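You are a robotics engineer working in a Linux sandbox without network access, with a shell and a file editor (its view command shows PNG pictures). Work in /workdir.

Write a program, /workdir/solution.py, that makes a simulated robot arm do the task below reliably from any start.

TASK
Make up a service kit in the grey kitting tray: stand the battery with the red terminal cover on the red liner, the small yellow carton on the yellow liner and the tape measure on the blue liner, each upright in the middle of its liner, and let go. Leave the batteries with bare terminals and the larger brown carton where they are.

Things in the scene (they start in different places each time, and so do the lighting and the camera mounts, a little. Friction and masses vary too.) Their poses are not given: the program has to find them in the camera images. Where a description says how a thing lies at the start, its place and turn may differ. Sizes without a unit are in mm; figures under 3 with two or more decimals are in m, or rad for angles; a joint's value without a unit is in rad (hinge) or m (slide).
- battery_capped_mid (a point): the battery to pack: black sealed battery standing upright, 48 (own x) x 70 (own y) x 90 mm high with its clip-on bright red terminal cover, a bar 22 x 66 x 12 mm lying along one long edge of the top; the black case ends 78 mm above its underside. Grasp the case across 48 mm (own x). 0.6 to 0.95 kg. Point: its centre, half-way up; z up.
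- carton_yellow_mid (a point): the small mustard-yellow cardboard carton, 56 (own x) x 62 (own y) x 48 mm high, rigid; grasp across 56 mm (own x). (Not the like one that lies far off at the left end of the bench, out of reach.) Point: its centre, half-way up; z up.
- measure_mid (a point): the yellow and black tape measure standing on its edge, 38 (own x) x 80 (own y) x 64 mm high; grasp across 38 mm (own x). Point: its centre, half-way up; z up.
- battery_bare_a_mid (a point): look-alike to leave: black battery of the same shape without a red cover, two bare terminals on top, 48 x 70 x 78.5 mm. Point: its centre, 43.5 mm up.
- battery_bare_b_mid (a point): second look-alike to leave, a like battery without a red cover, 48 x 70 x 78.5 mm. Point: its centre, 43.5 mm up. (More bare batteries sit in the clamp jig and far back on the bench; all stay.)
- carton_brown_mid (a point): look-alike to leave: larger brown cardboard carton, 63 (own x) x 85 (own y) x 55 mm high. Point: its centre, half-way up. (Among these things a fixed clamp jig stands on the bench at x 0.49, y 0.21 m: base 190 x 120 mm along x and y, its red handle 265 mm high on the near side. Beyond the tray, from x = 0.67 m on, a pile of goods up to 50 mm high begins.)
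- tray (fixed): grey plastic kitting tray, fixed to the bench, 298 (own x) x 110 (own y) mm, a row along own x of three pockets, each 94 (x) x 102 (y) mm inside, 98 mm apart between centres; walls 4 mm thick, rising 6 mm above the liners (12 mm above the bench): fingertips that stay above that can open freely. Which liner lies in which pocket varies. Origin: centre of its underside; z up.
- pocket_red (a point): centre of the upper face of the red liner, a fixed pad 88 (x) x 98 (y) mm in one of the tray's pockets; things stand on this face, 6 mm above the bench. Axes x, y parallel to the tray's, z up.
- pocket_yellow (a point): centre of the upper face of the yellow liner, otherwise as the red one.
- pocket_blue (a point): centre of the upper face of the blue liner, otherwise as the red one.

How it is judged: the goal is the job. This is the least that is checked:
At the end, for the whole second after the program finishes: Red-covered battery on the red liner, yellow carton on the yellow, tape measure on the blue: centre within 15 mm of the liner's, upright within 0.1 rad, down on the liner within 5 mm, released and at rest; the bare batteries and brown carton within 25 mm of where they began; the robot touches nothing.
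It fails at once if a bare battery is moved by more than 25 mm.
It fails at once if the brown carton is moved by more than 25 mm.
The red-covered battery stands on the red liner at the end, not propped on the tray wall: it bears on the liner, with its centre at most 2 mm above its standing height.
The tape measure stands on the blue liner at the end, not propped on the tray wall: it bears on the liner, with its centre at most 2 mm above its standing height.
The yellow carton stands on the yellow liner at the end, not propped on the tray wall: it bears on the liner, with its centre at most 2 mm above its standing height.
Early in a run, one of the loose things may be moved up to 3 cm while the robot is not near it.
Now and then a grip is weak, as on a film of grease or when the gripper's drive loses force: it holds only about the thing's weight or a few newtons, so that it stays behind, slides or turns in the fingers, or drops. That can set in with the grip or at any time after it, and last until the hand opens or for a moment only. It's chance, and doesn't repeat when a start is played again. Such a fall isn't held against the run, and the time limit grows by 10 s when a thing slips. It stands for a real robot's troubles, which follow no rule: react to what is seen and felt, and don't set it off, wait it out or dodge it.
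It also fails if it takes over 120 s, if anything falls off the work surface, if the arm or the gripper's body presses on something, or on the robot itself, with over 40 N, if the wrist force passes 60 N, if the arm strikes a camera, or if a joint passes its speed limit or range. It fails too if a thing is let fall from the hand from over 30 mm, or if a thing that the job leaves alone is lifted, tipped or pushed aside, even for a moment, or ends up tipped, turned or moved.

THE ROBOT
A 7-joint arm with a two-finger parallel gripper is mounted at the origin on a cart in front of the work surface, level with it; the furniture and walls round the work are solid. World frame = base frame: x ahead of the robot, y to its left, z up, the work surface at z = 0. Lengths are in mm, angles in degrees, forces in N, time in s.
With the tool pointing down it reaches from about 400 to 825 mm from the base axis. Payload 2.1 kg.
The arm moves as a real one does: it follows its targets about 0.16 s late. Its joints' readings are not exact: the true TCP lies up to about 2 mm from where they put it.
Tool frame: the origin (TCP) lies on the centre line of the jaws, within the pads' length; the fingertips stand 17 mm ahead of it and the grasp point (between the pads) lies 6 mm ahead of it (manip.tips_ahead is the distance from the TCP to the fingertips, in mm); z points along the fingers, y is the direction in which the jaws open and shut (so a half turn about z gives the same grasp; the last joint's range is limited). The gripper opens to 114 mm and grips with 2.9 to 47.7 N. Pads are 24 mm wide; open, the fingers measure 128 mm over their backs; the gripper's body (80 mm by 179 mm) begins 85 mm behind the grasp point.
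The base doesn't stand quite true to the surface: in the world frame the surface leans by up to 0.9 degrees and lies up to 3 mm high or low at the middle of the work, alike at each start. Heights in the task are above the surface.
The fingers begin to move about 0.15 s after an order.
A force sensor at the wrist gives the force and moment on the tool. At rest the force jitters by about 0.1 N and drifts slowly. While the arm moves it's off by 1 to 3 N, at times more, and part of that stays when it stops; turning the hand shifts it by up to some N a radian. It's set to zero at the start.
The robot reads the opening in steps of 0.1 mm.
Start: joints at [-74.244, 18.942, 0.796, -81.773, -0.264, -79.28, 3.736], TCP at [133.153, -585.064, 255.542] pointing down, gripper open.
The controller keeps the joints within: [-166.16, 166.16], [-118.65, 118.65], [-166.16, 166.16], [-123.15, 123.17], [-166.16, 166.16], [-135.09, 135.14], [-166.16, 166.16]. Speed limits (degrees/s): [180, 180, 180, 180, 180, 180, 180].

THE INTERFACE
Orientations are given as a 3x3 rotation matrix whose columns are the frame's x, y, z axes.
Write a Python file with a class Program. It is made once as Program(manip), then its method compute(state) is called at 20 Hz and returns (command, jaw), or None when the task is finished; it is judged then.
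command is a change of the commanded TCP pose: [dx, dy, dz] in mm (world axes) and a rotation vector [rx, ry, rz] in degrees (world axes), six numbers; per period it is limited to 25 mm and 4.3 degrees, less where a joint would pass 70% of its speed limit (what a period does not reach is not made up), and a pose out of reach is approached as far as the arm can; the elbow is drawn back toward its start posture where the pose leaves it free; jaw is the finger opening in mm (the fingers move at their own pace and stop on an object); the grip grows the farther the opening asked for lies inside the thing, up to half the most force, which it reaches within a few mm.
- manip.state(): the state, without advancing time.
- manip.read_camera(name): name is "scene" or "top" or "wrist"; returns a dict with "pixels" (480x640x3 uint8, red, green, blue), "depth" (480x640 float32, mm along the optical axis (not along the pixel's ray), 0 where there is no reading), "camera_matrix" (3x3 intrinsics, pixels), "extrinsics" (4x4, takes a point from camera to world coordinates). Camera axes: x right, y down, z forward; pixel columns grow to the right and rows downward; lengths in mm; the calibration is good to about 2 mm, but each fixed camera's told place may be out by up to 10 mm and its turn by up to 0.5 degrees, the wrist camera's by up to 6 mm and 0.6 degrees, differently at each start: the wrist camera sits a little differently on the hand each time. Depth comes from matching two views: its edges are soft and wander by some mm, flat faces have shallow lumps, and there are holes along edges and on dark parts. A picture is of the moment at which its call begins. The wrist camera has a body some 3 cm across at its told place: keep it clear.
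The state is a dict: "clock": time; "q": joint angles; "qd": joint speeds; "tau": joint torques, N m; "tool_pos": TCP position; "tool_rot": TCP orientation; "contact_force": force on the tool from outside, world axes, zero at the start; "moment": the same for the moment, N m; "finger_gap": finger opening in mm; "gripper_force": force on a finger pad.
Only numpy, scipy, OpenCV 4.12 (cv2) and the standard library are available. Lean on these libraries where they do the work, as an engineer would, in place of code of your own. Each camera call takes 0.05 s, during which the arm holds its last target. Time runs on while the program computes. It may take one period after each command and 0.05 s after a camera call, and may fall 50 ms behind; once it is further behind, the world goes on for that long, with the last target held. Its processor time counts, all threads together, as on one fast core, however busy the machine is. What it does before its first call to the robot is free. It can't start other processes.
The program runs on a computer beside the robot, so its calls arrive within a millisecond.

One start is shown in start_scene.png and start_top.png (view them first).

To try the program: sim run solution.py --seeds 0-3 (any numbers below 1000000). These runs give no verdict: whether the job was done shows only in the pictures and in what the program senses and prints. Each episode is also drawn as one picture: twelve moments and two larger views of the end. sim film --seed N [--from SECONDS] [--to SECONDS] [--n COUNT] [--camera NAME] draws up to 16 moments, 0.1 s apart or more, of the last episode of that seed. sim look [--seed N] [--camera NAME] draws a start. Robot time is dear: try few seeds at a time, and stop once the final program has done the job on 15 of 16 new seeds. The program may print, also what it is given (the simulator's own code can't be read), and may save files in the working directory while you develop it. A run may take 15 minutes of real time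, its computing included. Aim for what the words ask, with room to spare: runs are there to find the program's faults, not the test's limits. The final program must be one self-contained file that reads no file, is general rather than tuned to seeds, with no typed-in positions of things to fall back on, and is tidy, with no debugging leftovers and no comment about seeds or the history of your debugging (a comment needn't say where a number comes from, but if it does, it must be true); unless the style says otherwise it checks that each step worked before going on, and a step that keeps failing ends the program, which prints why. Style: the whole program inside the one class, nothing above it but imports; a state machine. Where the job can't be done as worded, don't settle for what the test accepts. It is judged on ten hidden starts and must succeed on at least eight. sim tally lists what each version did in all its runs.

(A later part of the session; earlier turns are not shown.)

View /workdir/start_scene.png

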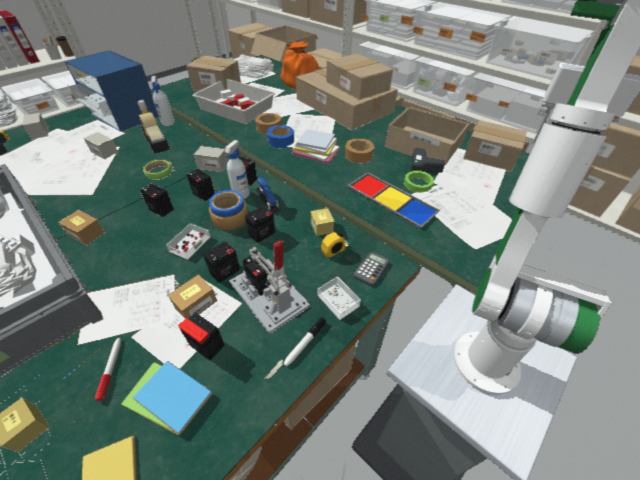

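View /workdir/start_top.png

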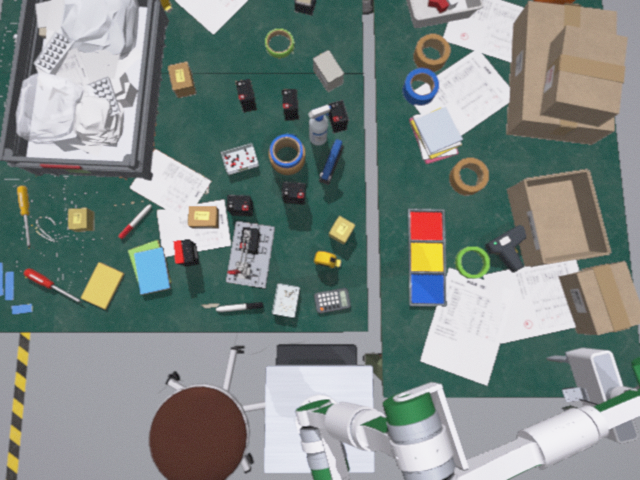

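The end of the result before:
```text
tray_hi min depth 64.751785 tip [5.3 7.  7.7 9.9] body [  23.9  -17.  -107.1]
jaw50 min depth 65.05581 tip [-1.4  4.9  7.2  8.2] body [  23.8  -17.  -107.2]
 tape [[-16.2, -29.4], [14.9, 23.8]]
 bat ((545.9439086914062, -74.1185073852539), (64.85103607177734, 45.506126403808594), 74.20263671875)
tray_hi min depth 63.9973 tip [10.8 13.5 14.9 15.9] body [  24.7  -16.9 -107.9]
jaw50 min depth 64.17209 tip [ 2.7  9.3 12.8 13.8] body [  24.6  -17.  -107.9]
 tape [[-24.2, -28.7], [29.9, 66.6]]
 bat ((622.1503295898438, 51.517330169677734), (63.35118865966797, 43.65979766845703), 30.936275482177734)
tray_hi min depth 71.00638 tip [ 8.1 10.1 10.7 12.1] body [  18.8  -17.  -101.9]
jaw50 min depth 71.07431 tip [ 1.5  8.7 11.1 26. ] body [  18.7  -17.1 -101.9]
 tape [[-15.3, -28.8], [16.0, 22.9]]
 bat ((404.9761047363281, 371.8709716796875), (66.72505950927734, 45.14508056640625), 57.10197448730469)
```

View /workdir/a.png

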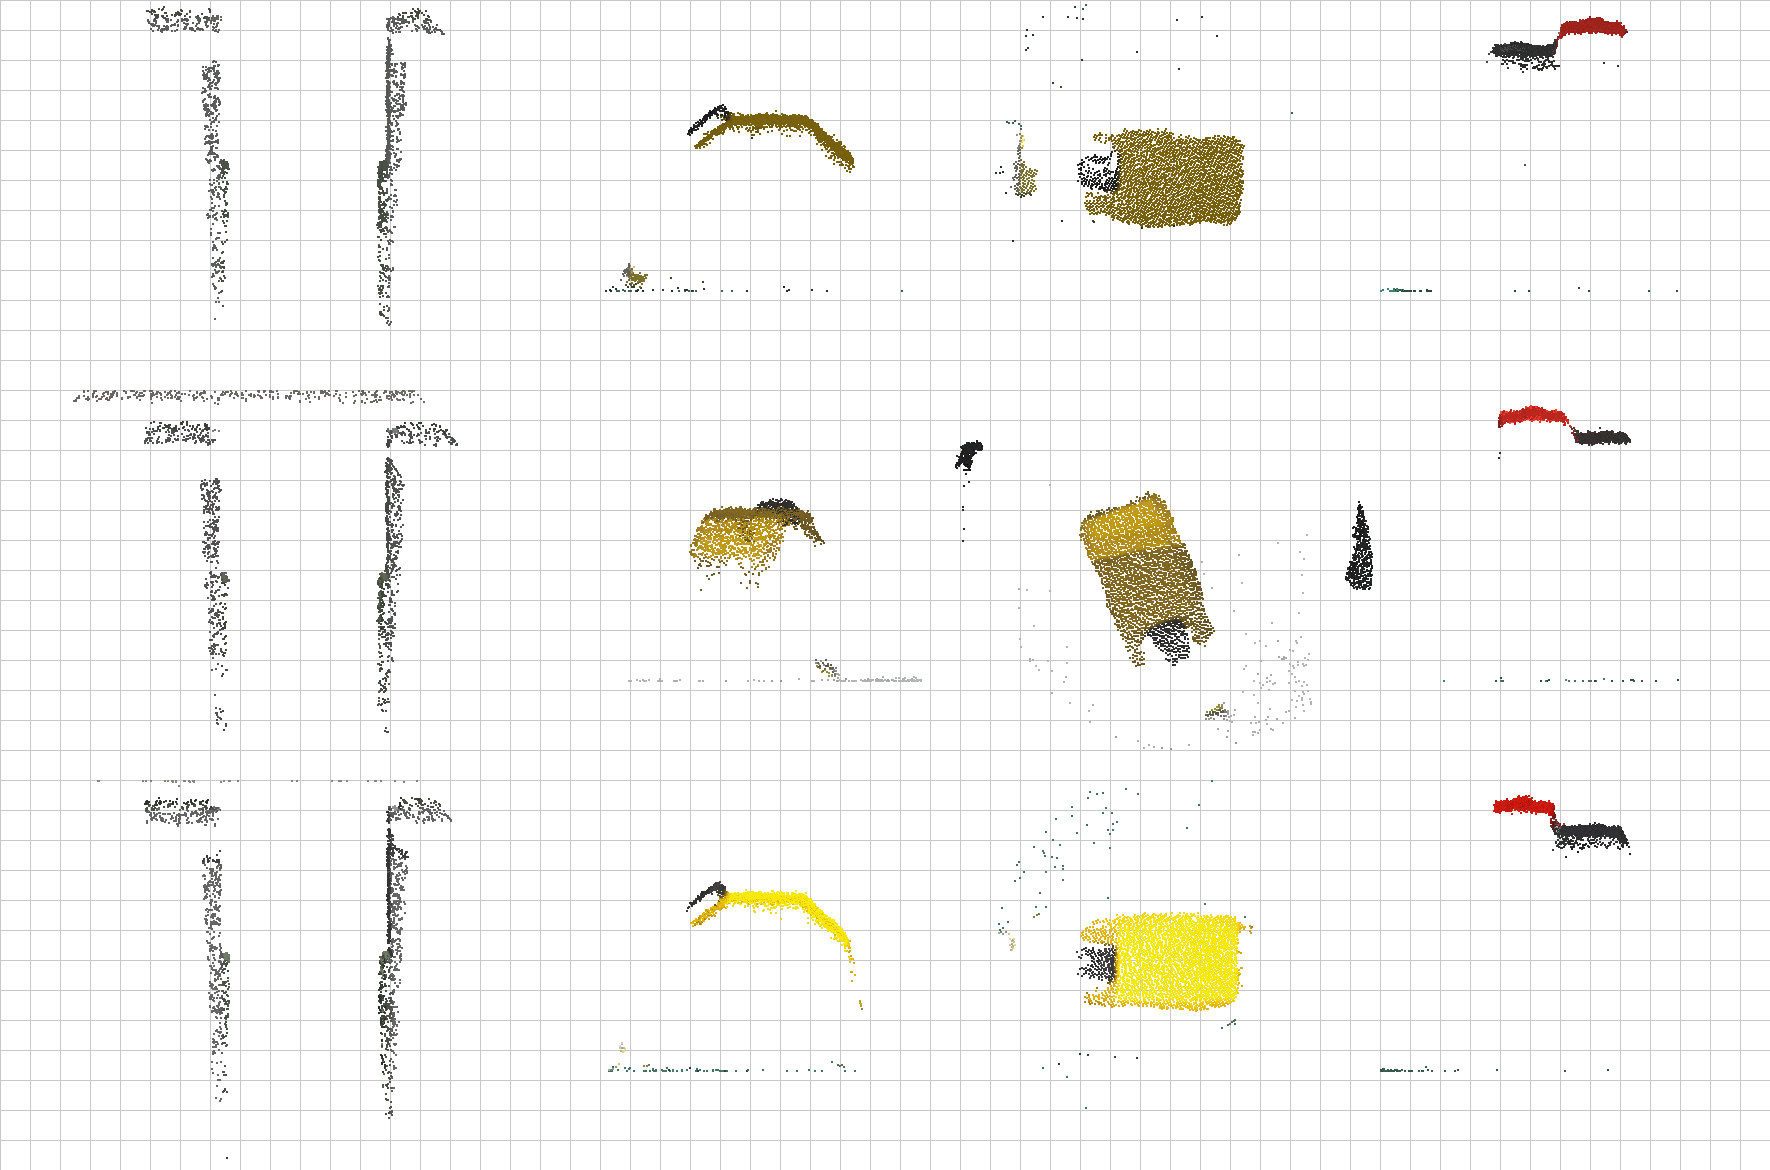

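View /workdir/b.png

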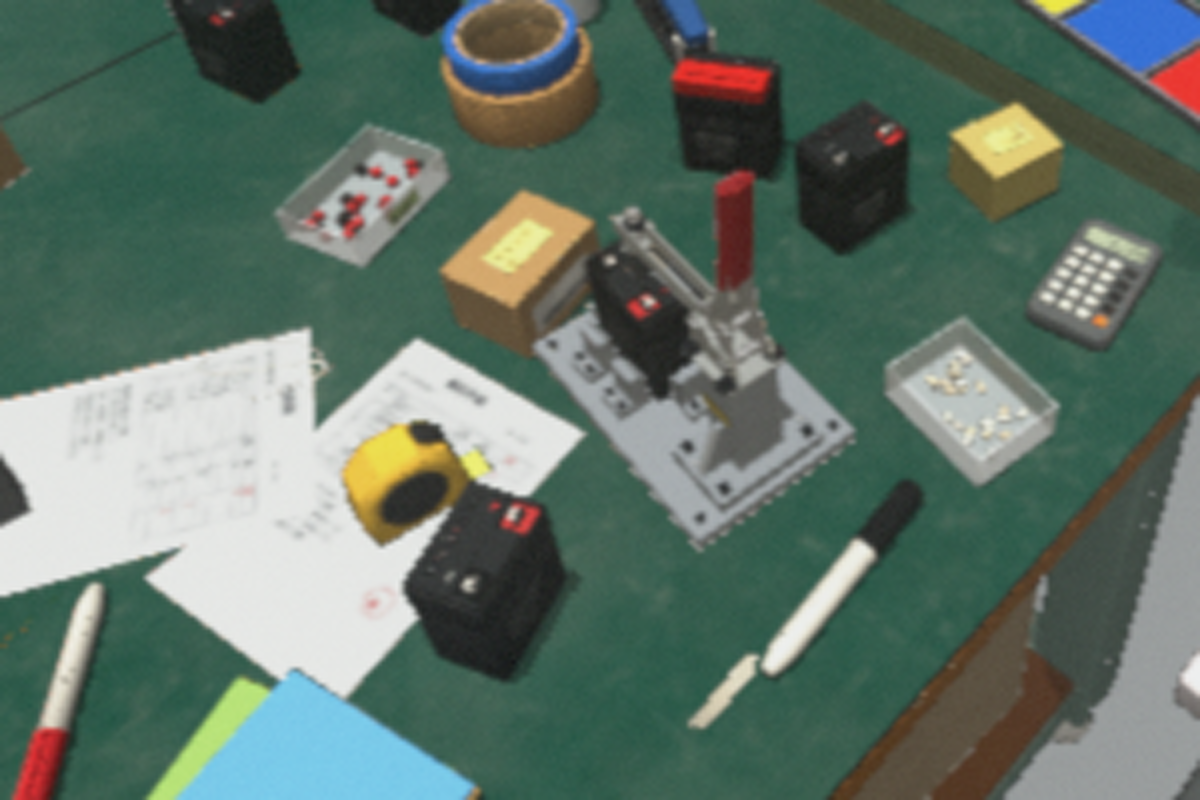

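```bash
cd /workdir; cat > solution.py <<'E'
from types import SimpleNamespace

import cv2
import numpy as np
from scipy import ndimage, sparse
from scipy.sparse.csgraph import dijkstra
from scipy.spatial.transform import Rotation


class Program:
    """Packs the service kit: battery, carton and tape measure, each onto its liner.

    A state machine. Each state is a generator method that yields one motion
    command per period and returns the name of the next state:

        overview -> calibrate -> choose -> survey -> aim -> grasp -> carry
                 -> place -> inspect -> choose ... -> done

    A thing that slips is put down (rescue) and sought again (survey). A step
    that keeps failing leads to "failed". Lengths are in mm, angles in degrees.
    "Height" is measured from the bench, "z" in the world frame, and "yaw" is
    the heading of the tool's x axis, which lies along a held thing's own y.
    """

    # width, length: footprint. top, face: height and size of the upper side as the
    # camera sees it, down to band below the top. grip: height of the TCP when grasping.
    # tab: how far the footprint's centre lies from the body's, toward the tape's blade.
    THINGS = {
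        "battery": SimpleNamespace(liner="red", width=48, length=70, top=90, face=(45, 66),
                                   band=20, grip=38, tab=0),
        "carton": SimpleNamespace(liner="yellow", width=56, length=62, top=48, face=(53, 59),
                                  band=18, grip=32, tab=0),
        "tape": SimpleNamespace(liner="blue", width=38, length=80, top=60, face=(33, 55),
                                band=25, grip=33, tab=8),
    }
    LINER_SIZE, LINER_HEIGHT, POCKET_PITCH = (88, 98), 6, 98

    PERIOD = 0.05
    OPEN = 114
    REACH = (410, 800)
    YAW_RANGE = 150           # either way from the arm's azimuth
    TRAVEL_HEIGHT = 315       # the fingertips pass over the jig's handle
    LOOK_HEIGHT = 170
    CARRY_GAP = 15            # under a carried thing
    MAX_TRIES = 5             # for each thing

    # Parts of the hand: extent in tool x and y, and how far they reach below the TCP.
    BODY = ((-45, 45, -90, 90), -79)
    CAMERA = ((60, 95, -34, 0), -145)

    MAP_CORNER, MAP_SHAPE, MAP_CELL = np.array([250, -650]), (140, 260), 5

    def __init__(self, manip):
        self.manip = manip
        self.now = manip.state()
        self.position = self.now["tool_pos"].copy()      # where the TCP is meant to be
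        axis = self.now["tool_rot"][:, 0]
        self.yaw = np.degrees(np.arctan2(axis[1], axis[0]))
        self.jaw = self.OPEN
        self.hand_eye = np.eye(4)    # correction of the wrist camera's pose, in the tool frame
        self.bench = None            # plane z = a x + b y + c
        self.tray = None
        self.places = {}             # where each thing was last seen
        self.packed = set()
        self.tries = dict.fromkeys(self.THINGS, 0)
        self.fixed_map = self.tall_map = None
        self.views = []              # wrist views since the survey began
        self.name = self.thing = self.found = self.plan = self.hold = self.route = None
        self.state = "overview"
        self.activity = self.overview()

    def compute(self, state):
        self.now = state
        while self.state not in ("done", "failed"):
            try:
                return next(self.activity), self.jaw
            except StopIteration as finished:
                self.state = finished.value
                if self.state not in ("done", "failed"):
                    self.activity = getattr(self, self.state)()
        return None

    # ---------------------------------------------------------------- states

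    def overview(self):
        """Find the tray and the three things roughly, with the fixed cameras."""
        for _ in range(4):
            top = self.view(self.snap("top"))
            self.tray = self.find_tray(top)
            found = {name: self.find_thing(top, name) for name in self.THINGS}
            if self.tray and all(found.values()):
                break
            yield from self.wait(0.25)
        else:
            missing = [name for name, seen in {"tray": self.tray, **found}.items() if not seen]
            return self.fail(f"the top camera does not show: {', '.join(missing)}")
        self.places = {name: seen.centre for name, seen in found.items()}
        self.bench = top.plane
        self.fixed_map = self.draw_map([top])
        both = self.draw_map([top, self.view(self.snap("scene"))])
        self.tall_map = np.where(both.height > 150, both.height + 10, 0)
        return "calibrate"

    def calibrate(self):
        """Look at the tray twice, half a turn apart: the wrist camera's error changes sign."""
        for _ in range(2):
            snaps = []
            for yaw in sorted(self.yaws_for(self.tray.heading, self.tray.centre),
                              key=lambda yaw: abs(yaw - self.yaw)):
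                spot = self.tray.centre - 20 * self.unit(yaw)
                yield from self.travel(self.above(spot, 260), yaw)
                yield from self.wait(0.4)
                snaps.append(self.snap("wrist"))
            if len(snaps) == 2 and self.fit_hand_eye(snaps):
                return "choose"
        return self.fail("the wrist camera does not show the tray from both sides")

    def choose(self):
        """Take the thing nearest the tray next, which clears the way for the others."""
        waiting = [name for name in self.THINGS if name not in self.packed]
        if not waiting:
            return "done"
        self.name = min(waiting, key=lambda n: np.linalg.norm(self.places[n] - self.tray.centre))
        self.thing = self.THINGS[self.name]
        yield from ()
        return "survey"

    def survey(self):
        """Fly to where the thing was last seen, mapping the way, and find it there."""
        self.tries[self.name] += 1
        if self.tries[self.name] > self.MAX_TRIES:
            return self.fail(f"the {self.name} is not packed after {self.MAX_TRIES} tries")
        yield from self.move(self.above(self.position[:2], self.TRAVEL_HEIGHT), self.yaw)
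        self.jaw = self.OPEN
        snaps = [self.snap("wrist")]

        def photograph():
            if np.linalg.norm(self.now["tool_pos"] - snaps[-1].tool[:3, 3]) > 110:
                snaps.append(self.snap("wrist"))

        spot = self.within_reach(self.places[self.name])
        yaw = min(self.yaws_for(self.tray.heading, spot), key=lambda yaw: abs(yaw - self.yaw))
        yield from self.travel(self.above(spot, self.TRAVEL_HEIGHT), yaw, photograph)
        yield from self.wait(0.3)
        view = self.view(self.snap("wrist"))
        self.views = [self.view(snap, stride=2) for snap in snaps] + [view]
        self.found = self.find_thing(view, self.name)
        if self.found:
            self.places[self.name] = self.found.centre
            return "aim"
        elsewhere = self.find_thing(self.view(self.snap("top")), self.name)
        if elsewhere:
            self.places[self.name] = elsewhere.centre
        return self.retry("not seen where it was expected")

    def aim(self):
        """Measure the thing from straight above and choose a grasp with room for the hand."""
        rough = self.plan_grasp(self.found)
        yaw = rough.yaw if rough else self.yaw
        self.found = yield from self.look_at(self.name, self.found.centre, yaw)
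        if not self.found:
            return self.retry("not seen from close by")
        self.places[self.name] = self.found.centre
        if not self.found.upright:
            return self.retry("it does not stand upright")
        self.plan = self.plan_grasp(self.found)
        if not self.plan:
            return self.retry("no room for the hand")
        return "grasp"

    def grasp(self):
        """Lower the open fingers round the thing and close them."""
        plan = self.plan
        self.jaw = plan.opening
        yield from self.hop(self.found.centre, self.found.top + 30, plan.yaw)
        yield from self.settle()
        rest = self.now["contact_force"][2]
        blocked = yield from self.move(plan.position, plan.yaw, speed=70,
                                       watch=lambda: self.now["contact_force"][2] - rest > 8)
        if blocked:
            return self.retry("the fingers struck something")
        yield from self.settle()
        self.route = self.plan_route()
        yield from self.set_jaw(self.thing.width - 10)
        self.hold = self.record_hold()
        if not self.hold:
            yield from self.set_jaw(plan.opening)
            return self.retry("the fingers did not get hold of it")
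        return "carry"

    def carry(self):
        """Lift the thing and take it to its pocket, low down, watching it in the fingers."""
        route = self.route
        slipped = yield from self.move(route.points[0], self.yaw, speed=150, watch=self.slipping)
        if not slipped:
            slipped = yield from self.follow(route.points, route.yaws, 240, self.slipping)
        return "rescue" if slipped else "place"

    def place(self):
        """Stand the thing on its liner and let go."""
        spot = self.route.points[-1, :2]
        touch = self.above(spot, self.LINER_HEIGHT + self.plan.grip)
        slipped = yield from self.move(touch + [0, 0, 12], self.yaw, speed=120, watch=self.slipping)
        if not slipped:
            yield from self.settle()
        if slipped or self.slipping(at_once=True):
            return "rescue"
        yield from self.set_down(touch[2])
        return "inspect"

    def rescue(self):
        """The grip has failed: put the thing down on the nearest clear spot of the route."""
        print(f"{self.name}: slipped in the fingers")
        route = self.route
        here = np.linalg.norm(route.points[:, :2] - self.position[:2], axis=1).argmin()
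        clear = np.flatnonzero(route.clear)
        there = clear[np.abs(clear - here).argmin()]
        if there != here and self.in_hand():
            way = np.linspace(here, there, abs(there - here) + 1).round().astype(int)
            lift = [0, 0, self.hold.sag]
            lost = yield from self.follow(route.points[way] + lift, route.yaws[way], 200,
                                          lambda: not self.in_hand())
            here = here if lost else there
        if here == there and self.in_hand():
            touch = self.above(self.position[:2], route.ground[there] + self.plan.grip)
            near = touch + [0, 0, self.CARRY_GAP + self.hold.sag]
            if near[2] < self.position[2]:
                yield from self.move(near, self.yaw, speed=120, watch=lambda: not self.in_hand())
            if self.in_hand():
                yield from self.set_down(touch[2])
        yield from self.set_jaw(self.plan.opening)
        self.places[self.name] = self.position[:2].copy()
        return "survey"

    def inspect(self):
        """Check that the thing, and every one packed before it, stands well in its pocket."""
        self.packed.add(self.name)
        liner = self.tray.liners[self.thing.liner]
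        yield from self.look_at(self.name, liner, self.yaw)
        if not self.stands_well(self.name):
            self.packed.remove(self.name)
        for name in sorted(self.packed - {self.name}):
            if len(self.packed) == len(self.THINGS):
                yield from self.look_at(name, self.tray.liners[self.THINGS[name].liner], self.yaw)
                if not self.stands_well(name):
                    self.packed.remove(name)
        return "choose"

    def retry(self, reason):
        print(f"{self.name}: {reason}")
        return "survey"

    @staticmethod
    def fail(reason):
        print(f"Stopped: {reason}.")
        return "failed"

    # ---------------------------------------------------------------- motion

    @staticmethod
    def unit(angle):
        return np.array([np.cos(np.radians(angle)), np.sin(np.radians(angle))])

    @staticmethod
    def azimuth(point):
        return np.degrees(np.arctan2(point[1], point[0]))

    @staticmethod
    def pointing_down(yaw):
        return Rotation.from_euler("xz", [180, yaw], degrees=True)

    def above(self, spot, height):
        return np.array([*spot, self.bench @ [*spot, 1] + height])

    def within_reach(self, spot):
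        radius = np.linalg.norm(spot)
        return spot * np.clip(radius, *self.REACH) / radius

    def yaws_for(self, heading, spot):
        """The yaws along this heading, either way, that the last joint allows at this spot."""
        yaws = heading % 180 + 180 * np.arange(-2, 2)
        return yaws[np.abs(yaws - self.azimuth(spot)) <= self.YAW_RANGE]

    def wait(self, seconds):
        for _ in range(round(seconds / self.PERIOD)):
            yield np.zeros(6)

    def follow(self, points, yaws, speed, watch=None):
        """Run through the points. Returns True if watch(), asked every period, stopped it."""
        poses = np.vstack([[*self.position, self.yaw], np.column_stack([points, yaws])])
        steps = np.diff(poses, axis=0)
        turn_rate, ramp = 78, 0.3
        times = np.maximum(np.linalg.norm(steps[:, :3], axis=1) / speed,
                           np.abs(steps[:, 3]) / turn_rate)
        times = np.r_[0, np.cumsum(times + 1e-9)]
        progress = pace = 0.0
        while progress < times[-1]:
            pace = min(1, pace + self.PERIOD / ramp, np.sqrt(2 * (times[-1] - progress) / ramp))
            progress += pace * self.PERIOD
            pose = np.array([np.interp(progress, times, column) for column in poses.T])
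            command = np.r_[pose[:3] - self.position, 0, 0, pose[3] - self.yaw]
            self.position, self.yaw = pose[:3], pose[3]
            yield command
            if watch and watch():
                return True
        return False

    def move(self, position, yaw, speed=400, watch=None):
        return (yield from self.follow([position], [yaw], speed, watch))

    def travel(self, position, yaw, watch=None):
        """Move in an arc round the base."""
        ends = [[np.hypot(*p[:2]), self.azimuth(p), p[2]] for p in (self.position, position)]
        radius, angle, z = np.linspace(*ends, 20).T
        points = np.column_stack([(radius * self.unit(angle)).T, z])
        yield from self.follow(points, np.linspace(self.yaw, yaw, 20), 450, watch)

    def hop(self, spot, height, yaw):
        """Take the empty hand to a spot nearby: rise as far as needed, cross, descend."""
        floor = self.hand_floor(self.chart().height, np.linspace(self.yaw, yaw, 13),
                                max(self.jaw, self.now["finger_gap"]), margin=15)
        line = np.linspace(self.position[:2], spot, 30)
        crossing = self.above(spot, max(height, floor[self.cells(line)].max() + 15))
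        if crossing[2] > self.position[2]:
            yield from self.move([*self.position[:2], crossing[2]], self.yaw, speed=300)
        yield from self.move(crossing, yaw, speed=300)
        return crossing

    def settle(self):
        """Let the arm come to rest, and trim away what it misses its pose by."""
        yield from self.wait(0.3)
        for _ in range(3):
            miss = self.position - self.now["tool_pos"]
            twist = (self.pointing_down(self.yaw)
                     * Rotation.from_matrix(self.now["tool_rot"]).inv()).as_rotvec(degrees=True)
            if np.linalg.norm(miss) < 1.2 and np.linalg.norm(twist) < 0.5:
                break
            yield np.r_[np.clip(miss, -8, 8), np.clip(twist, -2, 2)]
            yield from self.wait(0.25)

    def set_jaw(self, opening):
        """Order an opening and wait until the fingers have stopped."""
        self.jaw = opening
        yield from self.wait(0.3)
        for _ in range(30):
            gap = self.now["finger_gap"]
            yield from self.wait(0.1)
            if abs(self.now["finger_gap"] - gap) < 0.3:
                break

    def set_down(self, z):
        """Creep down until the thing bears on the ground, expected at z, and let go."""
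        yield from self.wait(0.1)
        rest = self.now["contact_force"][2]
        touched = yield from self.move([*self.position[:2], z - 4], self.yaw, speed=14,
                                       watch=lambda: self.now["contact_force"][2] - rest > 4)
        if touched:
            yield from self.move(self.position + [0, 0, 1.5], self.yaw)
        yield from self.set_jaw(self.plan.opening)

    def look_at(self, name, spot, yaw):
        """Bring the wrist camera straight over the spot and measure the thing there."""
        (x0, x1, y0, y1), _ = self.CAMERA
        offset = self.pointing_down(yaw).apply([(x0 + x1) / 2, (y0 + y1) / 2, 0])[:2]
        if self.position[2] < self.above(self.position[:2], self.LOOK_HEIGHT - 30)[2]:
            yield from self.move(self.above(self.position[:2], self.LOOK_HEIGHT - 30), self.yaw,
                                 speed=250)
        self.jaw = self.OPEN
        yield from self.hop(self.within_reach(spot - offset), self.LOOK_HEIGHT, yaw)
        yield from self.wait(0.35)
        self.views.append(self.view(self.snap("wrist")))
        return self.find_thing(self.views[-1], name)

    # ---------------------------------------------------------------- the grip

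    def record_hold(self):
        """Note how the thing sits in the fingers; None if it is not properly gripped."""
        if abs(self.now["finger_gap"] - self.thing.width) > 7.5 or self.now["gripper_force"] < 12:
            return None
        snap = self.snap("wrist")
        points, sound = self.cloud(snap)
        x, y, z = np.moveaxis((points - snap.tool[:3, 3]) @ snap.tool[:3, :3], -1, 0)
        below_top = z + self.found.top - self.plan.height
        mask = (sound & (np.abs(x) < 25) & (np.abs(y) < self.thing.width / 2 - 7)
                & (below_top > -12) & (below_top < 20))
        if mask.sum() < 300:
            return None
        return SimpleNamespace(mask=mask, depth=snap.depth[mask], gap=self.now["finger_gap"],
                               force=self.now["gripper_force"], checked=self.now["clock"],
                               shift=0.0, sag=0.0)

    def check_hold(self, at_once=False):
        """A few times a second, measure how far the thing has moved in the fingers."""
        hold = self.hold
        if at_once or self.now["clock"] - hold.checked > 0.18:
            hold.checked = self.now["clock"]
            depth = self.manip.read_camera("wrist")["depth"][hold.mask]
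            change = (depth - hold.depth)[depth > 0]
            if len(change):
                hold.shift = np.percentile(np.abs(change), 75)
                hold.sag = np.clip(np.percentile(change, 25), 0, 25)

    def slipping(self, at_once=False):
        self.check_hold(at_once)
        return (self.hold.shift > 4 or self.now["finger_gap"] < self.hold.gap - 5
                or self.now["gripper_force"] < self.hold.force / 3)

    def in_hand(self):
        self.check_hold()
        return self.now["finger_gap"] > self.jaw + 1.5

    # ---------------------------------------------------------------- vision

    def snap(self, camera):
        """A picture, with the pose that the tool had."""
        state = self.manip.state()
        tool = np.eye(4)
        tool[:3, :3], tool[:3, 3] = state["tool_rot"], state["tool_pos"]
        return SimpleNamespace(camera=camera, tool=tool, **self.manip.read_camera(camera))

    def camera_pose(self, snap):
        if snap.camera != "wrist":
            return snap.extrinsics
        return snap.tool @ self.hand_eye @ np.linalg.inv(snap.tool) @ snap.extrinsics

    def cloud(self, snap, stride=1):
        """The world point of each pixel, and which are sound (no hole, not on a depth edge)."""
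        kernel = np.ones((3, 3), np.uint8)
        depth = snap.depth
        spread = (cv2.dilate(depth, kernel)
                  - cv2.erode(np.where(depth > 0, depth, np.float32(1e5)), kernel))
        sound = ((depth > 0) & (spread < 0.015 * depth))[::stride, ::stride]
        v, u = np.mgrid[:depth.shape[0]:stride, :depth.shape[1]:stride]
        pose = self.camera_pose(snap)
        rays = np.dstack([u, v, np.ones_like(u)]) @ (pose[:3, :3] @ np.linalg.inv(snap.camera_matrix)).T
        return rays * depth[::stride, ::stride, None] + pose[:3, 3], sound

    def view(self, snap, stride=1):
        """The picture as points of the work area, with their colours and heights."""
        points, sound = self.cloud(snap, stride)
        hsv = cv2.cvtColor(snap.pixels, cv2.COLOR_RGB2HSV)[::stride, ::stride]
        if snap.camera == "wrist":
            hand = (snap.depth > 0)[::stride, ::stride] & (
                (points - snap.tool[:3, 3]) @ snap.tool[:3, 2] < self.manip.tips_ahead + 10)
            sound &= cv2.dilate(hand.astype(np.uint8), np.ones((9 // stride,) * 2, np.uint8)) == 0
        points, hsv = points[sound], hsv[sound]
        plane = self.fit_bench(points[self.on_map(points)][::11])
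        height = points[:, 2] - points[:, :2] @ plane[:2] - plane[2]
        # A ray that passes below the bench marks the hole that it went through.
        eye = self.camera_pose(snap)[:3, 3]
        eye_height = eye[2] - plane @ [*eye[:2], 1]
        low = height < -25
        points[low] = eye + (points[low] - eye) * (eye_height / (eye_height - height[low]))[:, None]
        keep = self.on_map(points)
        return SimpleNamespace(xy=points[keep, :2], height=height[keep], hsv=hsv[keep], plane=plane,
                               pixel=eye_height * stride / snap.camera_matrix[0, 0])

    @staticmethod
    def fit_bench(points):
        points = points[np.abs(points[:, 2]) < 35]
        basis = np.column_stack([points[:, :2], np.ones(len(points))])
        plane = np.array([0, 0, np.median(points[:, 2])])
        for _ in range(8):
            error = np.abs(points[:, 2] - basis @ plane)
            near = error <= 2 * np.median(error)
            plane = np.linalg.lstsq(basis[near], points[near, 2], rcond=None)[0]
        return plane

    @staticmethod
    def coloured(hsv, colour):
        """Hue and saturation decide, so that light and shadow do not matter."""
        hue, saturation, value = hsv.T
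        yellow = (hue >= 19) & (hue <= 35)
        return (value > 35) & {
            "red": ((hue < 8) | (hue > 171)) & (saturation > 140),
            "yellow": yellow & (saturation > 140),
            "blue": (hue > 100) & (hue < 120) & (saturation > 130),
            "battery": ((hue < 8) | (hue > 171)) & (saturation > 150),
            "carton": yellow & (saturation > 70) & (saturation <= 160),
            "tape": yellow & (saturation > 160),
        }[colour]

    @staticmethod
    def clusters(view, mask, least_area):
        """Indices of the masked points, split into patches that hang together in plan."""
        index = np.flatnonzero(mask)
        if not len(index):
            return []
        size = max(2.0, 1.3 * view.pixel)
        cells = tuple((((view.xy[index] - view.xy[index].min(axis=0)) / size).astype(int) + 2).T)
        grid = np.zeros(np.max(cells, axis=1) + 3, np.uint8)
        grid[cells] = 1
        grid = cv2.morphologyEx(grid, cv2.MORPH_CLOSE, np.ones((3, 3), np.uint8))
        grid = cv2.morphologyEx(grid, cv2.MORPH_OPEN, np.ones((2, 2), np.uint8)) & grid
        count, labels, stats, _ = cv2.connectedComponentsWithStats(grid)
        labels = labels[cells]
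        return [index[labels == k] for k in range(1, count)
                if stats[k, cv2.CC_STAT_AREA] * size ** 2 >= least_area]

    def rectangle(self, xy):
        """Centre, (short, long) sides and heading of the long side, ignoring stray points."""
        angles = np.arange(180.0)
        low, high = np.percentile(xy[::1 + len(xy) // 2500] @ self.unit(angles), [1, 99], axis=0)
        span = high - low
        area = ndimage.gaussian_filter1d(span[:90] * span[90:], 1.5, mode="wrap")
        short, long = sorted([area.argmin(), area.argmin() + 90], key=lambda k: span[k])
        centre = sum((low[k] + high[k]) / 2 * self.unit(k) for k in (short, long))
        return centre, span[[short, long]] / 0.98, angles[long]

    def find_tray(self, view):
        """The three liners: flat patches of the right size and colour, in a row."""
        liners = {}
        for colour in ("red", "yellow", "blue"):
            mask = self.coloured(view.hsv, colour) & (np.abs(view.height - self.LINER_HEIGHT) < 10)
            boxes = [self.rectangle(view.xy[patch]) for patch in self.clusters(view, mask, 5000)]
            liners[colour] = [centre for centre, sides, _ in boxes
                              if np.abs(sides - self.LINER_SIZE).max() < 12]
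        for red in liners["red"]:
            for yellow in liners["yellow"]:
                for blue in liners["blue"]:
                    row = np.array([red, yellow, blue])
                    centre = row.mean(axis=0)
                    along = np.linalg.svd(row - centre)[2][0]
                    slots = np.argsort(np.argsort(row @ along)) - 1
                    ideal = centre + self.POCKET_PITCH * np.outer(slots, along)
                    if np.abs(row - ideal).max() < 8:
                        return SimpleNamespace(centre=centre, heading=self.azimuth(along) + 90,
                                               liners=dict(zip(liners, ideal)))
        return None

    def find_thing(self, view, name):
        """Of the raised patches in the thing's colour, the one that best fits its size."""
        thing = self.THINGS[name]
        raised = (view.height > 20) & (view.height < 135)
        candidates = []
        for patch in self.clusters(view, raised & self.coloured(view.hsv, name), 450):
            middle = view.xy[patch].mean(axis=0)
            if np.linalg.norm(middle) > self.REACH[1] + 30:
                continue
            top = np.percentile(view.height[patch], 85)
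            level = ((np.abs(view.xy - middle).max(axis=1) < 65)
                     & (view.height > max(top - thing.band, 15)) & (view.height < top + 9))
            face = max(self.clusters(view, level, 450), default=None,
                       key=lambda points: np.isin(patch, points).sum())
            if face is None:
                continue
            centre, sides, heading = self.rectangle(view.xy[face])
            misfit = np.abs(sides - thing.face).sum() + 2 * abs(top - thing.top)
            button = face[view.hsv[face, 1] < 90]
            if thing.tab and len(button):
                if (view.xy[button].mean(axis=0) - centre) @ self.unit(heading) < 0:
                    heading += 180
            candidates.append(SimpleNamespace(
                centre=centre, heading=heading, top=top, sides=sides, misfit=misfit,
                plane=view.plane,
                upright=-4 < top - thing.top < 22 and np.abs(sides - thing.face).max() < 12))
        return min(candidates, key=lambda candidate: candidate.misfit, default=None)

    def fit_hand_eye(self, snaps):
        """Correct the wrist camera so that two opposite views agree on bench and tray."""
        turns = [snap.tool[:3, :3] for snap in snaps]
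        self.hand_eye = np.eye(4)
        normals = [np.r_[-self.view(snap, stride=2).plane[:2], 1] for snap in snaps]
        lean = turns[0].T @ np.cross(normals[0], np.mean(normals, axis=0))
        self.hand_eye[:3, :3] = Rotation.from_rotvec(lean).as_matrix()
        views = [self.view(snap) for snap in snaps]
        trays = [self.find_tray(view) for view in views]
        if not all(trays):
            return False
        shift = np.linalg.solve((turns[0] - turns[1])[:2, :2], trays[1].centre - trays[0].centre)
        self.hand_eye[:2, 3] = shift
        self.tray = trays[0]
        self.tray.centre = self.tray.centre + turns[0][:2, :2] @ shift
        for colour in self.tray.liners:
            self.tray.liners[colour] = (trays[0].liners[colour] + trays[1].liners[colour]) / 2
        self.bench = (views[0].plane + views[1].plane) / 2
        return np.linalg.norm(shift) < 15

    def stands_well(self, name):
        """Whether the latest view shows the thing upright, down and central on its liner."""
        thing = self.THINGS[name]
        seen = self.find_thing(self.views[-1], name)
        liner = self.tray.liners[thing.liner]
        self.places[name] = seen.centre if seen else liner
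        if not seen:
            print(f"{name}: not seen on its liner")
            return False
        miss = np.linalg.norm(seen.centre + thing.tab * self.unit(seen.heading) - liner)
        lift = seen.top - thing.top - self.LINER_HEIGHT
        good = seen.upright and miss < 8 and lift < 3
        print(f"{name}: {'packed' if good else 'badly placed'}, {miss:.1f} mm from the middle "
              f"of its liner, top {lift:+.1f} mm from its standing height")
        return good

    # ---------------------------------------------------------------- planning

    def on_map(self, points):
        cells = (points[:, :2] - self.MAP_CORNER) / self.MAP_CELL
        return ((cells >= 0) & (cells < self.MAP_SHAPE)).all(axis=1)

    def cells(self, xy):
        cells = ((xy - self.MAP_CORNER) / self.MAP_CELL).astype(int)
        return tuple(np.clip(cells, 0, np.array(self.MAP_SHAPE) - 1).T)

    def cell_centres(self):
        return self.MAP_CORNER + (np.moveaxis(np.indices(self.MAP_SHAPE), 0, -1) + 0.5) * self.MAP_CELL

    def draw_map(self, views):
        """Plan of the bench: greatest height seen in each cell, holes, and what was seen."""
        height = np.full(self.MAP_SHAPE, -np.inf)
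        for view in views:
            np.maximum.at(height, self.cells(view.xy), view.height)
        seen = np.isfinite(height)
        return SimpleNamespace(height=np.maximum(height, 0), hole=seen & (height < -25),
                               seen=ndimage.binary_closing(seen, np.ones((5, 5))))

    def chart(self, without=None):
        """The wrist camera's map, filled in from the fixed cameras, less the thing to move."""
        wrist, fixed = self.draw_map(self.views), self.fixed_map
        height = np.maximum(np.where(wrist.seen, wrist.height, fixed.height), self.tall_map)
        if without:
            along = self.unit(without.heading)
            offset = self.cell_centres() - without.centre - self.thing.tab * along
            own = ((np.abs(offset @ along) < self.thing.length / 2 + 8)
                   & (np.abs(offset @ [-along[1], along[0]]) < self.thing.width / 2 + 8))
            height[own & (height < without.top + 10)] = 0
        return SimpleNamespace(height=height, hole=np.where(wrist.seen, wrist.hole, fixed.hole))

    def sweep(self, grid, box, yaws, margin):
        """For each TCP cell, the grid's greatest value under a tool-frame box at these yaws."""
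        x0, x1, y0, y1 = np.add(box, [-margin, margin, -margin, margin])
        corners = np.array([[x0, y0, 0], [x1, y0, 0], [x1, y1, 0], [x0, y1, 0]]) / self.MAP_CELL
        half = int(np.linalg.norm(corners, axis=1).max()) + 1
        kernel = np.zeros((2 * half + 1,) * 2, np.uint8)
        for yaw in yaws:
            outline = self.pointing_down(yaw).apply(corners)[:, [1, 0]] + half
            cv2.fillConvexPoly(kernel, outline.round().astype(np.int32), 1)
        return cv2.dilate(grid.astype(np.float32), kernel)

    def hand_floor(self, height, yaws, opening, margin):
        """For each cell, the TCP height at which the hand would touch something."""
        inner, outer, tips = opening / 2, opening / 2 + 7, self.manip.tips_ahead
        parts = [((-12, 12, inner, outer), tips, margin), ((-12, 12, -outer, -inner), tips, margin),
                 (*self.BODY, margin + 6), (*self.CAMERA, margin + 6)]
        return np.max([self.sweep(height, box, yaws, room) + below for box, below, room in parts],
                      axis=0)

    def plan_grasp(self, found):
        """The deepest, roomiest grasp across the thing's width; None if the hand won't fit."""
        thing = self.thing
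        height = self.chart(without=found).height
        liner = self.tray.liners[thing.liner]
        base = max(0, found.top - thing.top)
        base = base if base > 3 else 0
        options = []
        for yaw in self.yaws_for(found.heading, found.centre):
            last_yaw = min(self.yaws_for(self.tray.heading, liner), key=lambda y: abs(y - yaw))
            for play in (28, 20, 13):
                floor = self.hand_floor(height, [yaw], thing.width + play, margin=3)
                tcp = max(base + thing.grip, floor[self.cells(found.centre)] + 6)
                if tcp - self.manip.tips_ahead > found.top - 20:
                    continue
                options.append(SimpleNamespace(
                    yaw=yaw, last_yaw=last_yaw, opening=thing.width + play, height=tcp,
                    grip=tcp - base,
                    position=np.array([*found.centre, found.plane @ [*found.centre, 1] + tcp]),
                    tab=thing.tab * np.sign(self.unit(yaw) @ self.unit(found.heading)),
                    cost=4 * tcp - 3 * play + abs(last_yaw - yaw) + 0.3 * abs(yaw - self.yaw)))
        return min(options, key=lambda option: option.cost, default=None)

    def plan_route(self):
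        """A way to the pocket that goes round things rather than over them, and keeps low."""
        thing, plan = self.thing, self.plan
        chart = self.chart(without=self.found)
        yaws = np.linspace(plan.yaw, plan.last_yaw, 9)
        load = (plan.tab - thing.length / 2, plan.tab + thing.length / 2,
                -thing.width / 2, thing.width / 2)

        def floor(margin):
            return np.maximum(self.sweep(chart.height, load, yaws, margin) + plan.grip,
                              self.hand_floor(chart.height, yaws, thing.width, margin))

        start = plan.position[:2]
        goal = self.tray.liners[thing.liner] - plan.tab * self.unit(plan.last_yaw)
        lowest = floor(10)
        holes = self.sweep(chart.hole, load, yaws, 8)
        radius = np.linalg.norm(self.cell_centres(), axis=-1)
        cost = (1 + (lowest + floor(20) - 2 * plan.grip) / 20 + 3 * holes
                + 100 * ((radius < self.REACH[0]) | (radius > self.REACH[1])))
        path = self.cheapest_path(cost, start, goal)

        length = np.r_[0, np.cumsum(np.linalg.norm(np.diff(path, axis=0), axis=1))]
        distance = np.maximum(np.abs(length[:, None] - length) - 12, 0)
        heights = (lowest[self.cells(path)] - 2.5 * distance).max(axis=1) + self.CARRY_GAP
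        clear = (self.sweep(chart.height, load, yaws, 8)[self.cells(path)] < 5) & (
            holes[self.cells(path)] == 0)
        clear[[0, -1]] = True
        ground = np.zeros(len(path))
        ground[[0, -1]] = plan.height - plan.grip, self.LINER_HEIGHT
        return SimpleNamespace(points=np.array([self.above(*p) for p in zip(path, heights)]),
                               yaws=np.linspace(plan.yaw, plan.last_yaw, len(path)),
                               clear=clear, ground=ground)

    def cheapest_path(self, cost, start, goal):
        """Smoothed shortest path over the map's cells."""
        nodes = np.arange(cost.size).reshape(cost.shape)
        pairs = [(nodes[:-1], nodes[1:], 1), (nodes[:, :-1], nodes[:, 1:], 1),
                 (nodes[:-1, :-1], nodes[1:, 1:], 2 ** 0.5), (nodes[:-1, 1:], nodes[1:, :-1], 2 ** 0.5)]
        weights, tails, heads = np.hstack([
            [(step * (cost.flat[a] + cost.flat[b])).ravel(), a.ravel(), b.ravel()]
            for a, b, step in pairs])
        graph = sparse.csr_matrix((weights, (tails.astype(int), heads.astype(int))), (cost.size,) * 2)
        _, toward = dijkstra(graph, directed=False, indices=nodes[self.cells(goal)],
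                             return_predecessors=True)
        chain = [nodes[self.cells(start)]]
        while toward[chain[-1]] >= 0:
            chain.append(toward[chain[-1]])
        path = ndimage.gaussian_filter1d(self.cell_centres().reshape(-1, 2)[chain], 3, axis=0,
                                         mode="nearest")
        return np.vstack([start, path, goal])
E
cat > t1.py <<'E'
import pickle,glob,numpy as np,time
from types import SimpleNamespace as N
from solution import Program
np.set_printoptions(suppress=True,linewidth=200,precision=1)
class M:
    tips_ahead=17
    def state(s): return st0
def sn(n,c,st=None):
    T=np.eye(4)
    if st: T[:3,:3]=st['tool_rot'];T[:3,3]=st['tool_pos']
    return N(camera=n,tool=T,**c)
def show(f): return None if f is None else (f.centre,f.sides,int(f.heading),round(float(f.top),1),round(float(f.misfit)),bool(f.upright))
st0=pickle.load(open(glob.glob('d/start*')[0],'rb'))['st']
if __name__=='__main__':
  for f in sorted(glob.glob('d/start*')):
    d=pickle.load(open(f,'rb'));p=Program(M());t=time.time();v=p.view(sn('top',d['top']));print(p.find_tray(v).liners)
    for n in p.THINGS: print('  ',n,show(p.find_thing(v,n)))
    print(time.time()-t)
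  for f in sorted(glob.glob('d/w_*')):
    d=pickle.load(open(f,'rb'));p=Program(M());S={n:sn('wrist',c,st) for n,c,st in d['shots']}
    print(p.fit_hand_eye([S['tray_lo'],S['tray_lo90']]),p.hand_eye[:3,3],p.bench*[1000,1000,1],p.find_tray(p.view(S['tray_lo0'])),p.tray)
    for n in p.THINGS:
        for k in('_hi','_lo'): print('  ',n,show(p.find_thing(p.view(S[{'battery':'bat','carton':'cart'}.get(n,n)+k]),n)))
E
python3 t1.py
```

```text
{'red': array([ 532. , -289.2]), 'yellow': array([ 434. , -292.6]), 'blue': array([ 336.1, -296. ])}
   battery (array([562.1, -74.9]), array([33.6, 54.6]), 70, 92.4, 28, True)
   carton (array([681. , 182.4]), array([42.5, 51.2]), 13, 50.7, 24, True)
   tape (array([429.7, 352.6]), array([26.9, 44.3]), 251, 61.9, 21, True)
0.08270788192749023
{'red': array([ 483.5, -375.5]), 'yellow': array([ 387.4, -356.2]), 'blue': array([ 579.6, -394.8])}
   battery (array([661.2, 168.8]), array([38.7, 61.3]), 57, 93.5, 18, True)
   carton (array([485. ,  36.8]), array([49.5, 51.9]), 163, 50.2, 15, True)
   tape (array([594.2, -36.2]), array([22.6, 46.4]), 272, 56.6, 26, True)
0.06790542602539062
{'red': array([ 309.6, -324.6]), 'yellow': array([ 407.5, -326.4]), 'blue': array([ 505.5, -328.3])}
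   battery (array([411. , 371.6]), array([32.5, 47.6]), 58, 93.1, 37, False)
   carton (array([572.3, 427.3]), array([45.7, 58.9]), 2, 50.0, 11, True)
   tape (array([667.3,  99.5]), array([32.2, 41.4]), 326, 58.9, 17, False)
0.06743478775024414
{'red': array([ 346.1, -326.5]), 'yellow': array([ 539.2, -292.5]), 'blue': array([ 442.7, -309.5])}
   battery (array([527.9, 425. ]), array([35.5, 58.5]), 90, 90.8, 19, True)
   carton (array([487.5, -50.9]), array([44.9, 53.1]), 1, 46.1, 18, True)
   tape (array([631.6, 231. ]), array([32.8, 46. ]), 312, 60.6, 10, True)
0.06699419021606445
{'red': array([ 417.9, -310.3]), 'yellow': array([ 320.3, -301.8]), 'blue': array([ 515.5, -318.9])}
   battery (array([668.4, 223. ]), array([38.8, 58.3]), 174, 90.7, 15, True)
   carton (array([503.3, -50.4]), array([48.9, 51.7]), 27, 49.1, 14, True)
   tape (array([546. , 370.9]), array([29.1, 53.5]), 285, 61.7, 9, True)
0.06467747688293457
{'red': array([ 376.9, -278.3]), 'yellow': array([ 570. , -311.8]), 'blue': array([ 473.4, -295.1])}
   battery (array([617. ,  37.5]), array([36.1, 61.1]), 22, 92.0, 18, True)
   carton (array([451.4, -71.1]), array([48., 54.]), 85, 51.8, 17, True)
   tape (array([546.1, 372.6]), array([24.3, 50.4]), 257, 63.0, 19, True)
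0.06534910202026367
True [ 0.4 -1.8  0. ] [  0.6 -12.8   1.5] namespace(centre=array([ 433.3, -287.6]), heading=np.float64(-88.2870364586976), liners={'red': array([ 531.3, -284.6]), 'yellow': array([ 433.3, -287.6]), 'blue': array([ 335.4, -290.5])}) namespace(centre=array([ 433.7, -287.9]), heading=np.float64(-87.80278245467136), liners={'red': array([ 531.6, -284.6]), 'yellow': array([ 433.7, -287.9]), 'blue': array([ 335.7, -291.3])})
   battery (array([545.5, -74.1]), array([40.3, 62. ]), 73, 91.5, 12, True)
   battery (array([544.6, -73.1]), array([41.8, 61.6]), 74, 91.5, 11, True)
   carton (array([686.4, 186. ]), array([50.5, 55.8]), 19, 49.2, 8, True)
   carton (array([685.4, 186.1]), array([51.6, 55. ]), 18, 49.1, 8, True)
   tape (array([435. , 368.3]), array([30.5, 48.9]), 236, 60.2, 9, True)
   tape (array([433.5, 368.6]), array([30.6, 50. ]), 237, 59.8, 8, True)
True [-1.1 -0.7  0. ] [  5.5 -17.  -11.1] namespace(centre=array([ 483.1, -301.4]), heading=np.float64(80.60159841330753), liners={'red': array([ 386.5, -285.4]), 'yellow': array([ 579.8, -317.4]), 'blue': array([ 483.1, -301.4])}) namespace(centre=array([ 483.6, -301. ]), heading=np.float64(80.54469695285547), liners={'red': array([ 386.9, -284.9]), 'yellow': array([ 580.3, -317.2]), 'blue': array([ 483.6, -301. ])})
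   battery (array([622.1,  51.5]), array([40.6, 59.2]), 30, 91.8, 15, True)
   battery (array([622.2,  51.5]), array([42.1, 60.3]), 31, 91.8, 12, True)
   carton (array([456.9, -76.2]), array([48.5, 55.3]), 76, 49.3, 11, True)
   carton (array([456.3, -76.2]), array([50.6, 56.9]), 75, 49.2, 7, True)
   tape (array([555.7, 378.1]), array([30.1, 49.8]), 261, 60.4, 9, True)
   tape (array([555.3, 377.6]), array([30.1, 52. ]), 260, 59.6, 7, True)
True [ 4.9 -2.5  0. ] [  4.5 -17.7  -6.9] namespace(centre=array([ 400.4, -331.9]), heading=np.float64(88.43045398232643), liners={'red': array([ 302.4, -329.2]), 'yellow': array([ 400.4, -331.9]), 'blue': array([ 498.3, -334.6])}) namespace(centre=array([ 400.2, -332.1]), heading=np.float64(88.61360869405009), liners={'red': array([ 302.2, -329.7]), 'yellow': array([ 400.2, -332.1]), 'blue': array([ 498.2, -334.5])})
   battery (array([403.8, 377. ]), array([41.1, 61.6]), 57, 91.5, 11, True)
   battery (array([402.9, 377.2]), array([42.4, 61.9]), 56, 91.6, 10, True)
   carton (array([575.2, 449.9]), array([50.4, 55.5]), 177, 49.0, 8, True)
   carton (array([574.8, 450. ]), array([50.2, 56.6]), 175, 48.5, 6, True)
   tape (array([664.9, 100.1]), array([29.2, 51.4]), 298, 60.8, 9, True)
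   tape (array([664.1,  99.1]), array([28.8, 50.4]), 301, 60.6, 10, True)
```

```bash
cd /workdir; python3 - <<'E'
s=open('solution.py').read()
s=s.replace('plane = self.fit_bench(points[self.on_map(points)][::11])','plane = self.fit_bench(points[self.on_map(points) & self.coloured(hsv, "bench")][::7])')
s=s.replace('''        return (value > 35) & {
''','''        return (value > 25) & {
            "bench": (hue > 60) & (hue < 98) & (saturation > 50),
''')
s=s.replace('(saturation > 70) & (saturation <= 160)','(saturation > 70) & (saturation < 180)').replace('yellow & (saturation > 160)','yellow & (saturation > 145)')
s=s.replace('top=90, face=(45, 66)','top=91, face=(42, 62)').replace('top=48, face=(53, 59)','top=49, face=(51, 57)').replace('face=(33, 55)','face=(31, 52)')
open('solution.py','w').write(s)
E
python3 t1.py | tail -21 | grep True | cut -c1-100
cat > wrap.txt <<'E'


import pickle as _pk, time as _t
_P = Program
class Program(_P):
    def __init__(s, m):
        s.log=[]; s.snaps=[]; s.last=None; s.routes=[]
        _P.__init__(s, m)
    def snap(s, c):
        r=_P.snap(s,c); s.snaps.append((s.now['clock'],s.state,s.name,r)); return r
    def plan_route(s):
        r=_P.plan_route(s); s.routes.append((s.name,r,s.chart(without=s.found),s.plan))
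        print('   plan yaw %.0f->%.0f open %.0f h %.0f'%(s.plan.yaw,s.plan.last_yaw,s.plan.opening,s.plan.height),s.found.centre.round(),s.found.sides.round(1),'top %.1f maxz %.0f'%(s.found.top,r.points[:,2].max()))
        return r
    def set_down(s,z):
        f=s.now['contact_force'][2];n=len(s.log)
        yield from _P.set_down(s,z)
        print('   down dz %.1f peak %.1f gap %.1f shift %.1f'%(s.now['tool_pos'][2]-z,max(l[1]['contact_force'][2] for l in s.log[n:])-f,s.hold.gap,s.hold.shift))
    def rescue(s):
        print('   SLIP t=%.1f'%s.now['clock'],s.position.round(),'shift %.1f sag %.1f gap %.1f/%.1f force %.1f/%.1f'%(s.hold.shift,s.hold.sag,s.now['finger_gap'],s.hold.gap,s.now['gripper_force'],s.hold.force))
        return (yield from _P.rescue(s))
    def compute(s, st):
        r=_P.compute(s, st)
        s.log.append((s.state,st,s.position.copy(),s.yaw,s.jaw,s.hold.shift if s.hold else 0))
        if r is None or (st['clock']>117 and not s.last):
            s.last=1;o=[];p=None
            for l in s.log:
                if l[0]!=p: p=l[0];o.append('%s@%.1f'%(p,l[1]['clock']))
            print(' '.join(o))
            f='d/run_%d.pkl'%int(_t.time()*1000);print(f,s.hand_eye[:3,3].round(1),(s.bench*[1000,1000,1]).round(1))
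            _pk.dump(dict(log=s.log,snaps=s.snaps,routes=s.routes,he=s.hand_eye,tray=s.tray),open(f,'wb'))
        return r
E
cat > go.sh <<'E'
cat solution.py wrap.txt > dev.py; sim run dev.py --seeds $1 | cut -c1-600
E
time sh go.sh 2-4
```

```text
True [-0.5 -1.2  0. ] [  9.6 -13.8  -4.7] namespace(centre=array([ 433.4, -287.3]), heading=np.float
   battery (array([545.2, -73.8]), array([40.3, 61.9]), 73, 91.4, 3, True)
   battery (array([544.8, -73.7]), array([41.9, 61.8]), 74, 91.5, 1, True)
   carton (array([685.9, 186.4]), array([50.5, 55.8]), 19, 49.3, 2, True)
   carton (array([685.5, 185.8]), array([51.7, 54.9]), 18, 49.1, 3, True)
   tape (array([434.6, 368.7]), array([30.5, 48.9]), 236, 60.6, 5, True)
   tape (array([433.6, 368.3]), array([30.5, 50. ]), 237, 60.3, 3, True)
True [-1.2 -0.8  0. ] [  9.7 -13.6 -12.7] namespace(centre=array([ 483.2, -301.4]), heading=np.float
   battery (array([622.2,  51.5]), array([40.6, 59.1]), 30, 91.8, 6, True)
   battery (array([622.1,  51.5]), array([42.1, 60.3]), 31, 91.9, 4, True)
   carton (array([457. , -76.2]), array([48.5, 55.3]), 76, 49.4, 5, True)
   carton (array([456.3, -76.3]), array([50.6, 56.9]), 75, 49.2, 1, True)
   tape (array([555.9, 378.1]), array([30.1, 49.8]), 261, 60.9, 5, True)
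   tape (array([555.3, 377.6]), array([30.1, 52. ]), 260, 60.6, 2, True)
True [ 4.9 -2.2  0. ] [  9.8 -13.7  -9. ] namespace(centre=array([ 400.3, -331.9]), heading=np.float
   battery (array([403.7, 377. ]), array([41.1, 61.6]), 57, 91.8, 3, True)
   battery (array([403.2, 377.2]), array([42.3, 62. ]), 57, 91.9, 2, True)
   carton (array([575.1, 449.9]), array([50.4, 55.5]), 177, 49.4, 3, True)
   carton (array([574.9, 450. ]), array([50.2, 56.6]), 175, 49.3, 2, True)
   tape (array([664.7, 100.1]), array([29.2, 51.3]), 298, 60.8, 4, True)
   tape (array([664.2,  99.1]), array([28.8, 50.4]), 301, 60.6, 5, True)
seed 2: stopped at 16.22 s: joint 7 passed its speed limit (16.22 s, 0.44 s of it while the program computed)
  peaks (forces smoothed over 0.04 s; joint_speed as a share of its limit): {'wrist_N': 27.74, 'joint_speed': 1.36}
  printed:
       plan yaw 122->89 open 66 h 33 [665.  97.] [30.  53.8] top 60.7 maxz 104
       SLIP t=16.1 [ 626. -309.   55.] shift 5.6 sag 0.0 gap 38.1/38.2 force 23.8/23.8
    tape: slipped in the fingers
seed 3: stopped at 60.41 s: the program stopped with an error, or used up its computing time (60.41 s, 1.01 s of it while the program computed)
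  peaks (forces smoothed over 0.04 s; joint_speed as a share of its limit): {'wrist_N': 9.69, 'joint_speed': 0.45}
  printed:
    Traceback (most recent call last):
      File "/workdir/dev.py", line 752, in compute
        _pk.dump(dict(log=s.log,snaps=s.snaps,routes=s.routes,he=s.hand_eye,tray=s.tray),open(f,'wb'))
        ~~~~~~~~^^^^^^^^^^^^^^^^^^^^^^^^^^^^^^^^^^^^^^^^^^^^^^^^^^^^^^^^^^^^^^^^^^^^^^^^^^^^^^^^^^^^^^
    OSError: [Errno 27] File too large
       plan yaw 73->92 open 76 h 38 [545. -75.] [41.5 61.2] top 91.6 maxz 72
       down dz -1.2 peak 9.0 gap 47.9 shift 1.0
    battery: packed, 1.3 mm from the middle of its liner, top +0.3 mm from its standing height
       plan yaw 18->92 open 84 h 32 [686. 186.] [50.9 56.6] top 49.1 maxz 105
       down dz -1.9 peak 5.9 gap 55.6 shift 1.0
    carton: packed, 2.2 mm from the middle of its liner, top -0.3 mm from its standing height
       plan yaw 57->92 open 66 h 33 [434. 366.] [31.9 50.8] top 60.5 maxz 106
       down dz -1.6 peak 11.3 gap 38.4 shift 1.0
    tape: packed, 0.4 mm from the middle of its liner, top +0.0 mm from its standing height
    battery: packed, 1.2 mm from the middle of its liner, top +0.3 mm from its standing height
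    carton: packed, 2.4 mm from the middle of its liner, top -0.2 mm from its standing height
    calibrate@0.0 survey@4.8 aim@6.5 grasp@7.8 carry@11.9 place@13.9 inspect@16.8 survey@18.6 aim@21.3 grasp@23.0 carry@26.3 place@30.7 inspect@34.4 survey@36.2 aim@39.4 grasp@40.6 carry@45.3 place@53.2 inspect@56.1 done@60.4
    d/run_1799213975457.pkl [-0.2 -1.2  0. ] [  9.9 -14.   -4.7]
seed 4: stopped at 55.28 s: the program stopped with an error, or used up its computing time (55.28 s, 0.93 s of it while the program computed)
  peaks (forces smoothed over 0.04 s; joint_speed as a share of its limit): {'wrist_N': 7.84, 'joint_speed': 0.45}
  printed:
    Traceback (most recent call last):
      File "/workdir/dev.py", line 752, in compute
        _pk.dump(dict(log=s.log,snaps=s.snaps,routes=s.routes,he=s.hand_eye,tray=s.tray),open(f,'wb'))
        ~~~~~~~~^^^^^^^^^^^^^^^^^^^^^^^^^^^^^^^^^^^^^^^^^^^^^^^^^^^^^^^^^^^^^^^^^^^^^^^^^^^^^^^^^^^^^^
    OSError: [Errno 27] File too large
       plan yaw 75->80 open 84 h 32 [456. -77.] [50.9 56.6] top 49.3 maxz 58
       down dz -5.2 peak 3.3 gap 55.6 shift 1.1
    carton: packed, 1.6 mm from the middle of its liner, top -0.1 mm from its standing height
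       plan yaw 30->80 open 76 h 38 [622.  50.] [42.3 60.8] top 91.9 maxz 62
       down dz -0.0 peak 8.7 gap 47.9 shift 0.9
    battery: packed, 1.0 mm from the middle of its liner, top +0.5 mm from its standing height
       plan yaw 80->80 open 66 h 33 [555. 375.] [30.8 51.5] top 60.6 maxz 67
       down dz -2.5 peak 9.7 gap 38.2 shift 1.0
    tape: packed, 1.1 mm from the middle of its liner, top +0.2 mm from its standing height
    battery: packed, 1.2 mm from the middle of its liner, top +0.5 mm from its standing height
    carton: packed, 1.3 mm from the middle of its liner, top -0.1 mm from its standing height
    calibrate@0.0 survey@4.9 aim@6.6 grasp@7.8 carry@11.6 place@14.2 inspect@17.1 survey@18.9 aim@21.3 grasp@22.6 carry@26.1 place@29.5 inspect@32.3 survey@34.1 aim@37.4 grasp@38.7 carry@42.5 place@48.3 inspect@51.0 done@55.2
    d/run_1799213977418.pkl [-1.  -1.1  0. ] [ 10.  -13.8 -13. ]
seed 2 drawn, picture: /workdir/pics/film_12_2.png
seed 3 drawn, picture: /workdir/pics/film_12_3.png
seed 4 drawn, picture: /workdir/pics/film_12_4.png
3 run

real	1m18.455s
user	0m0.033s
sys	0m0.005s
```

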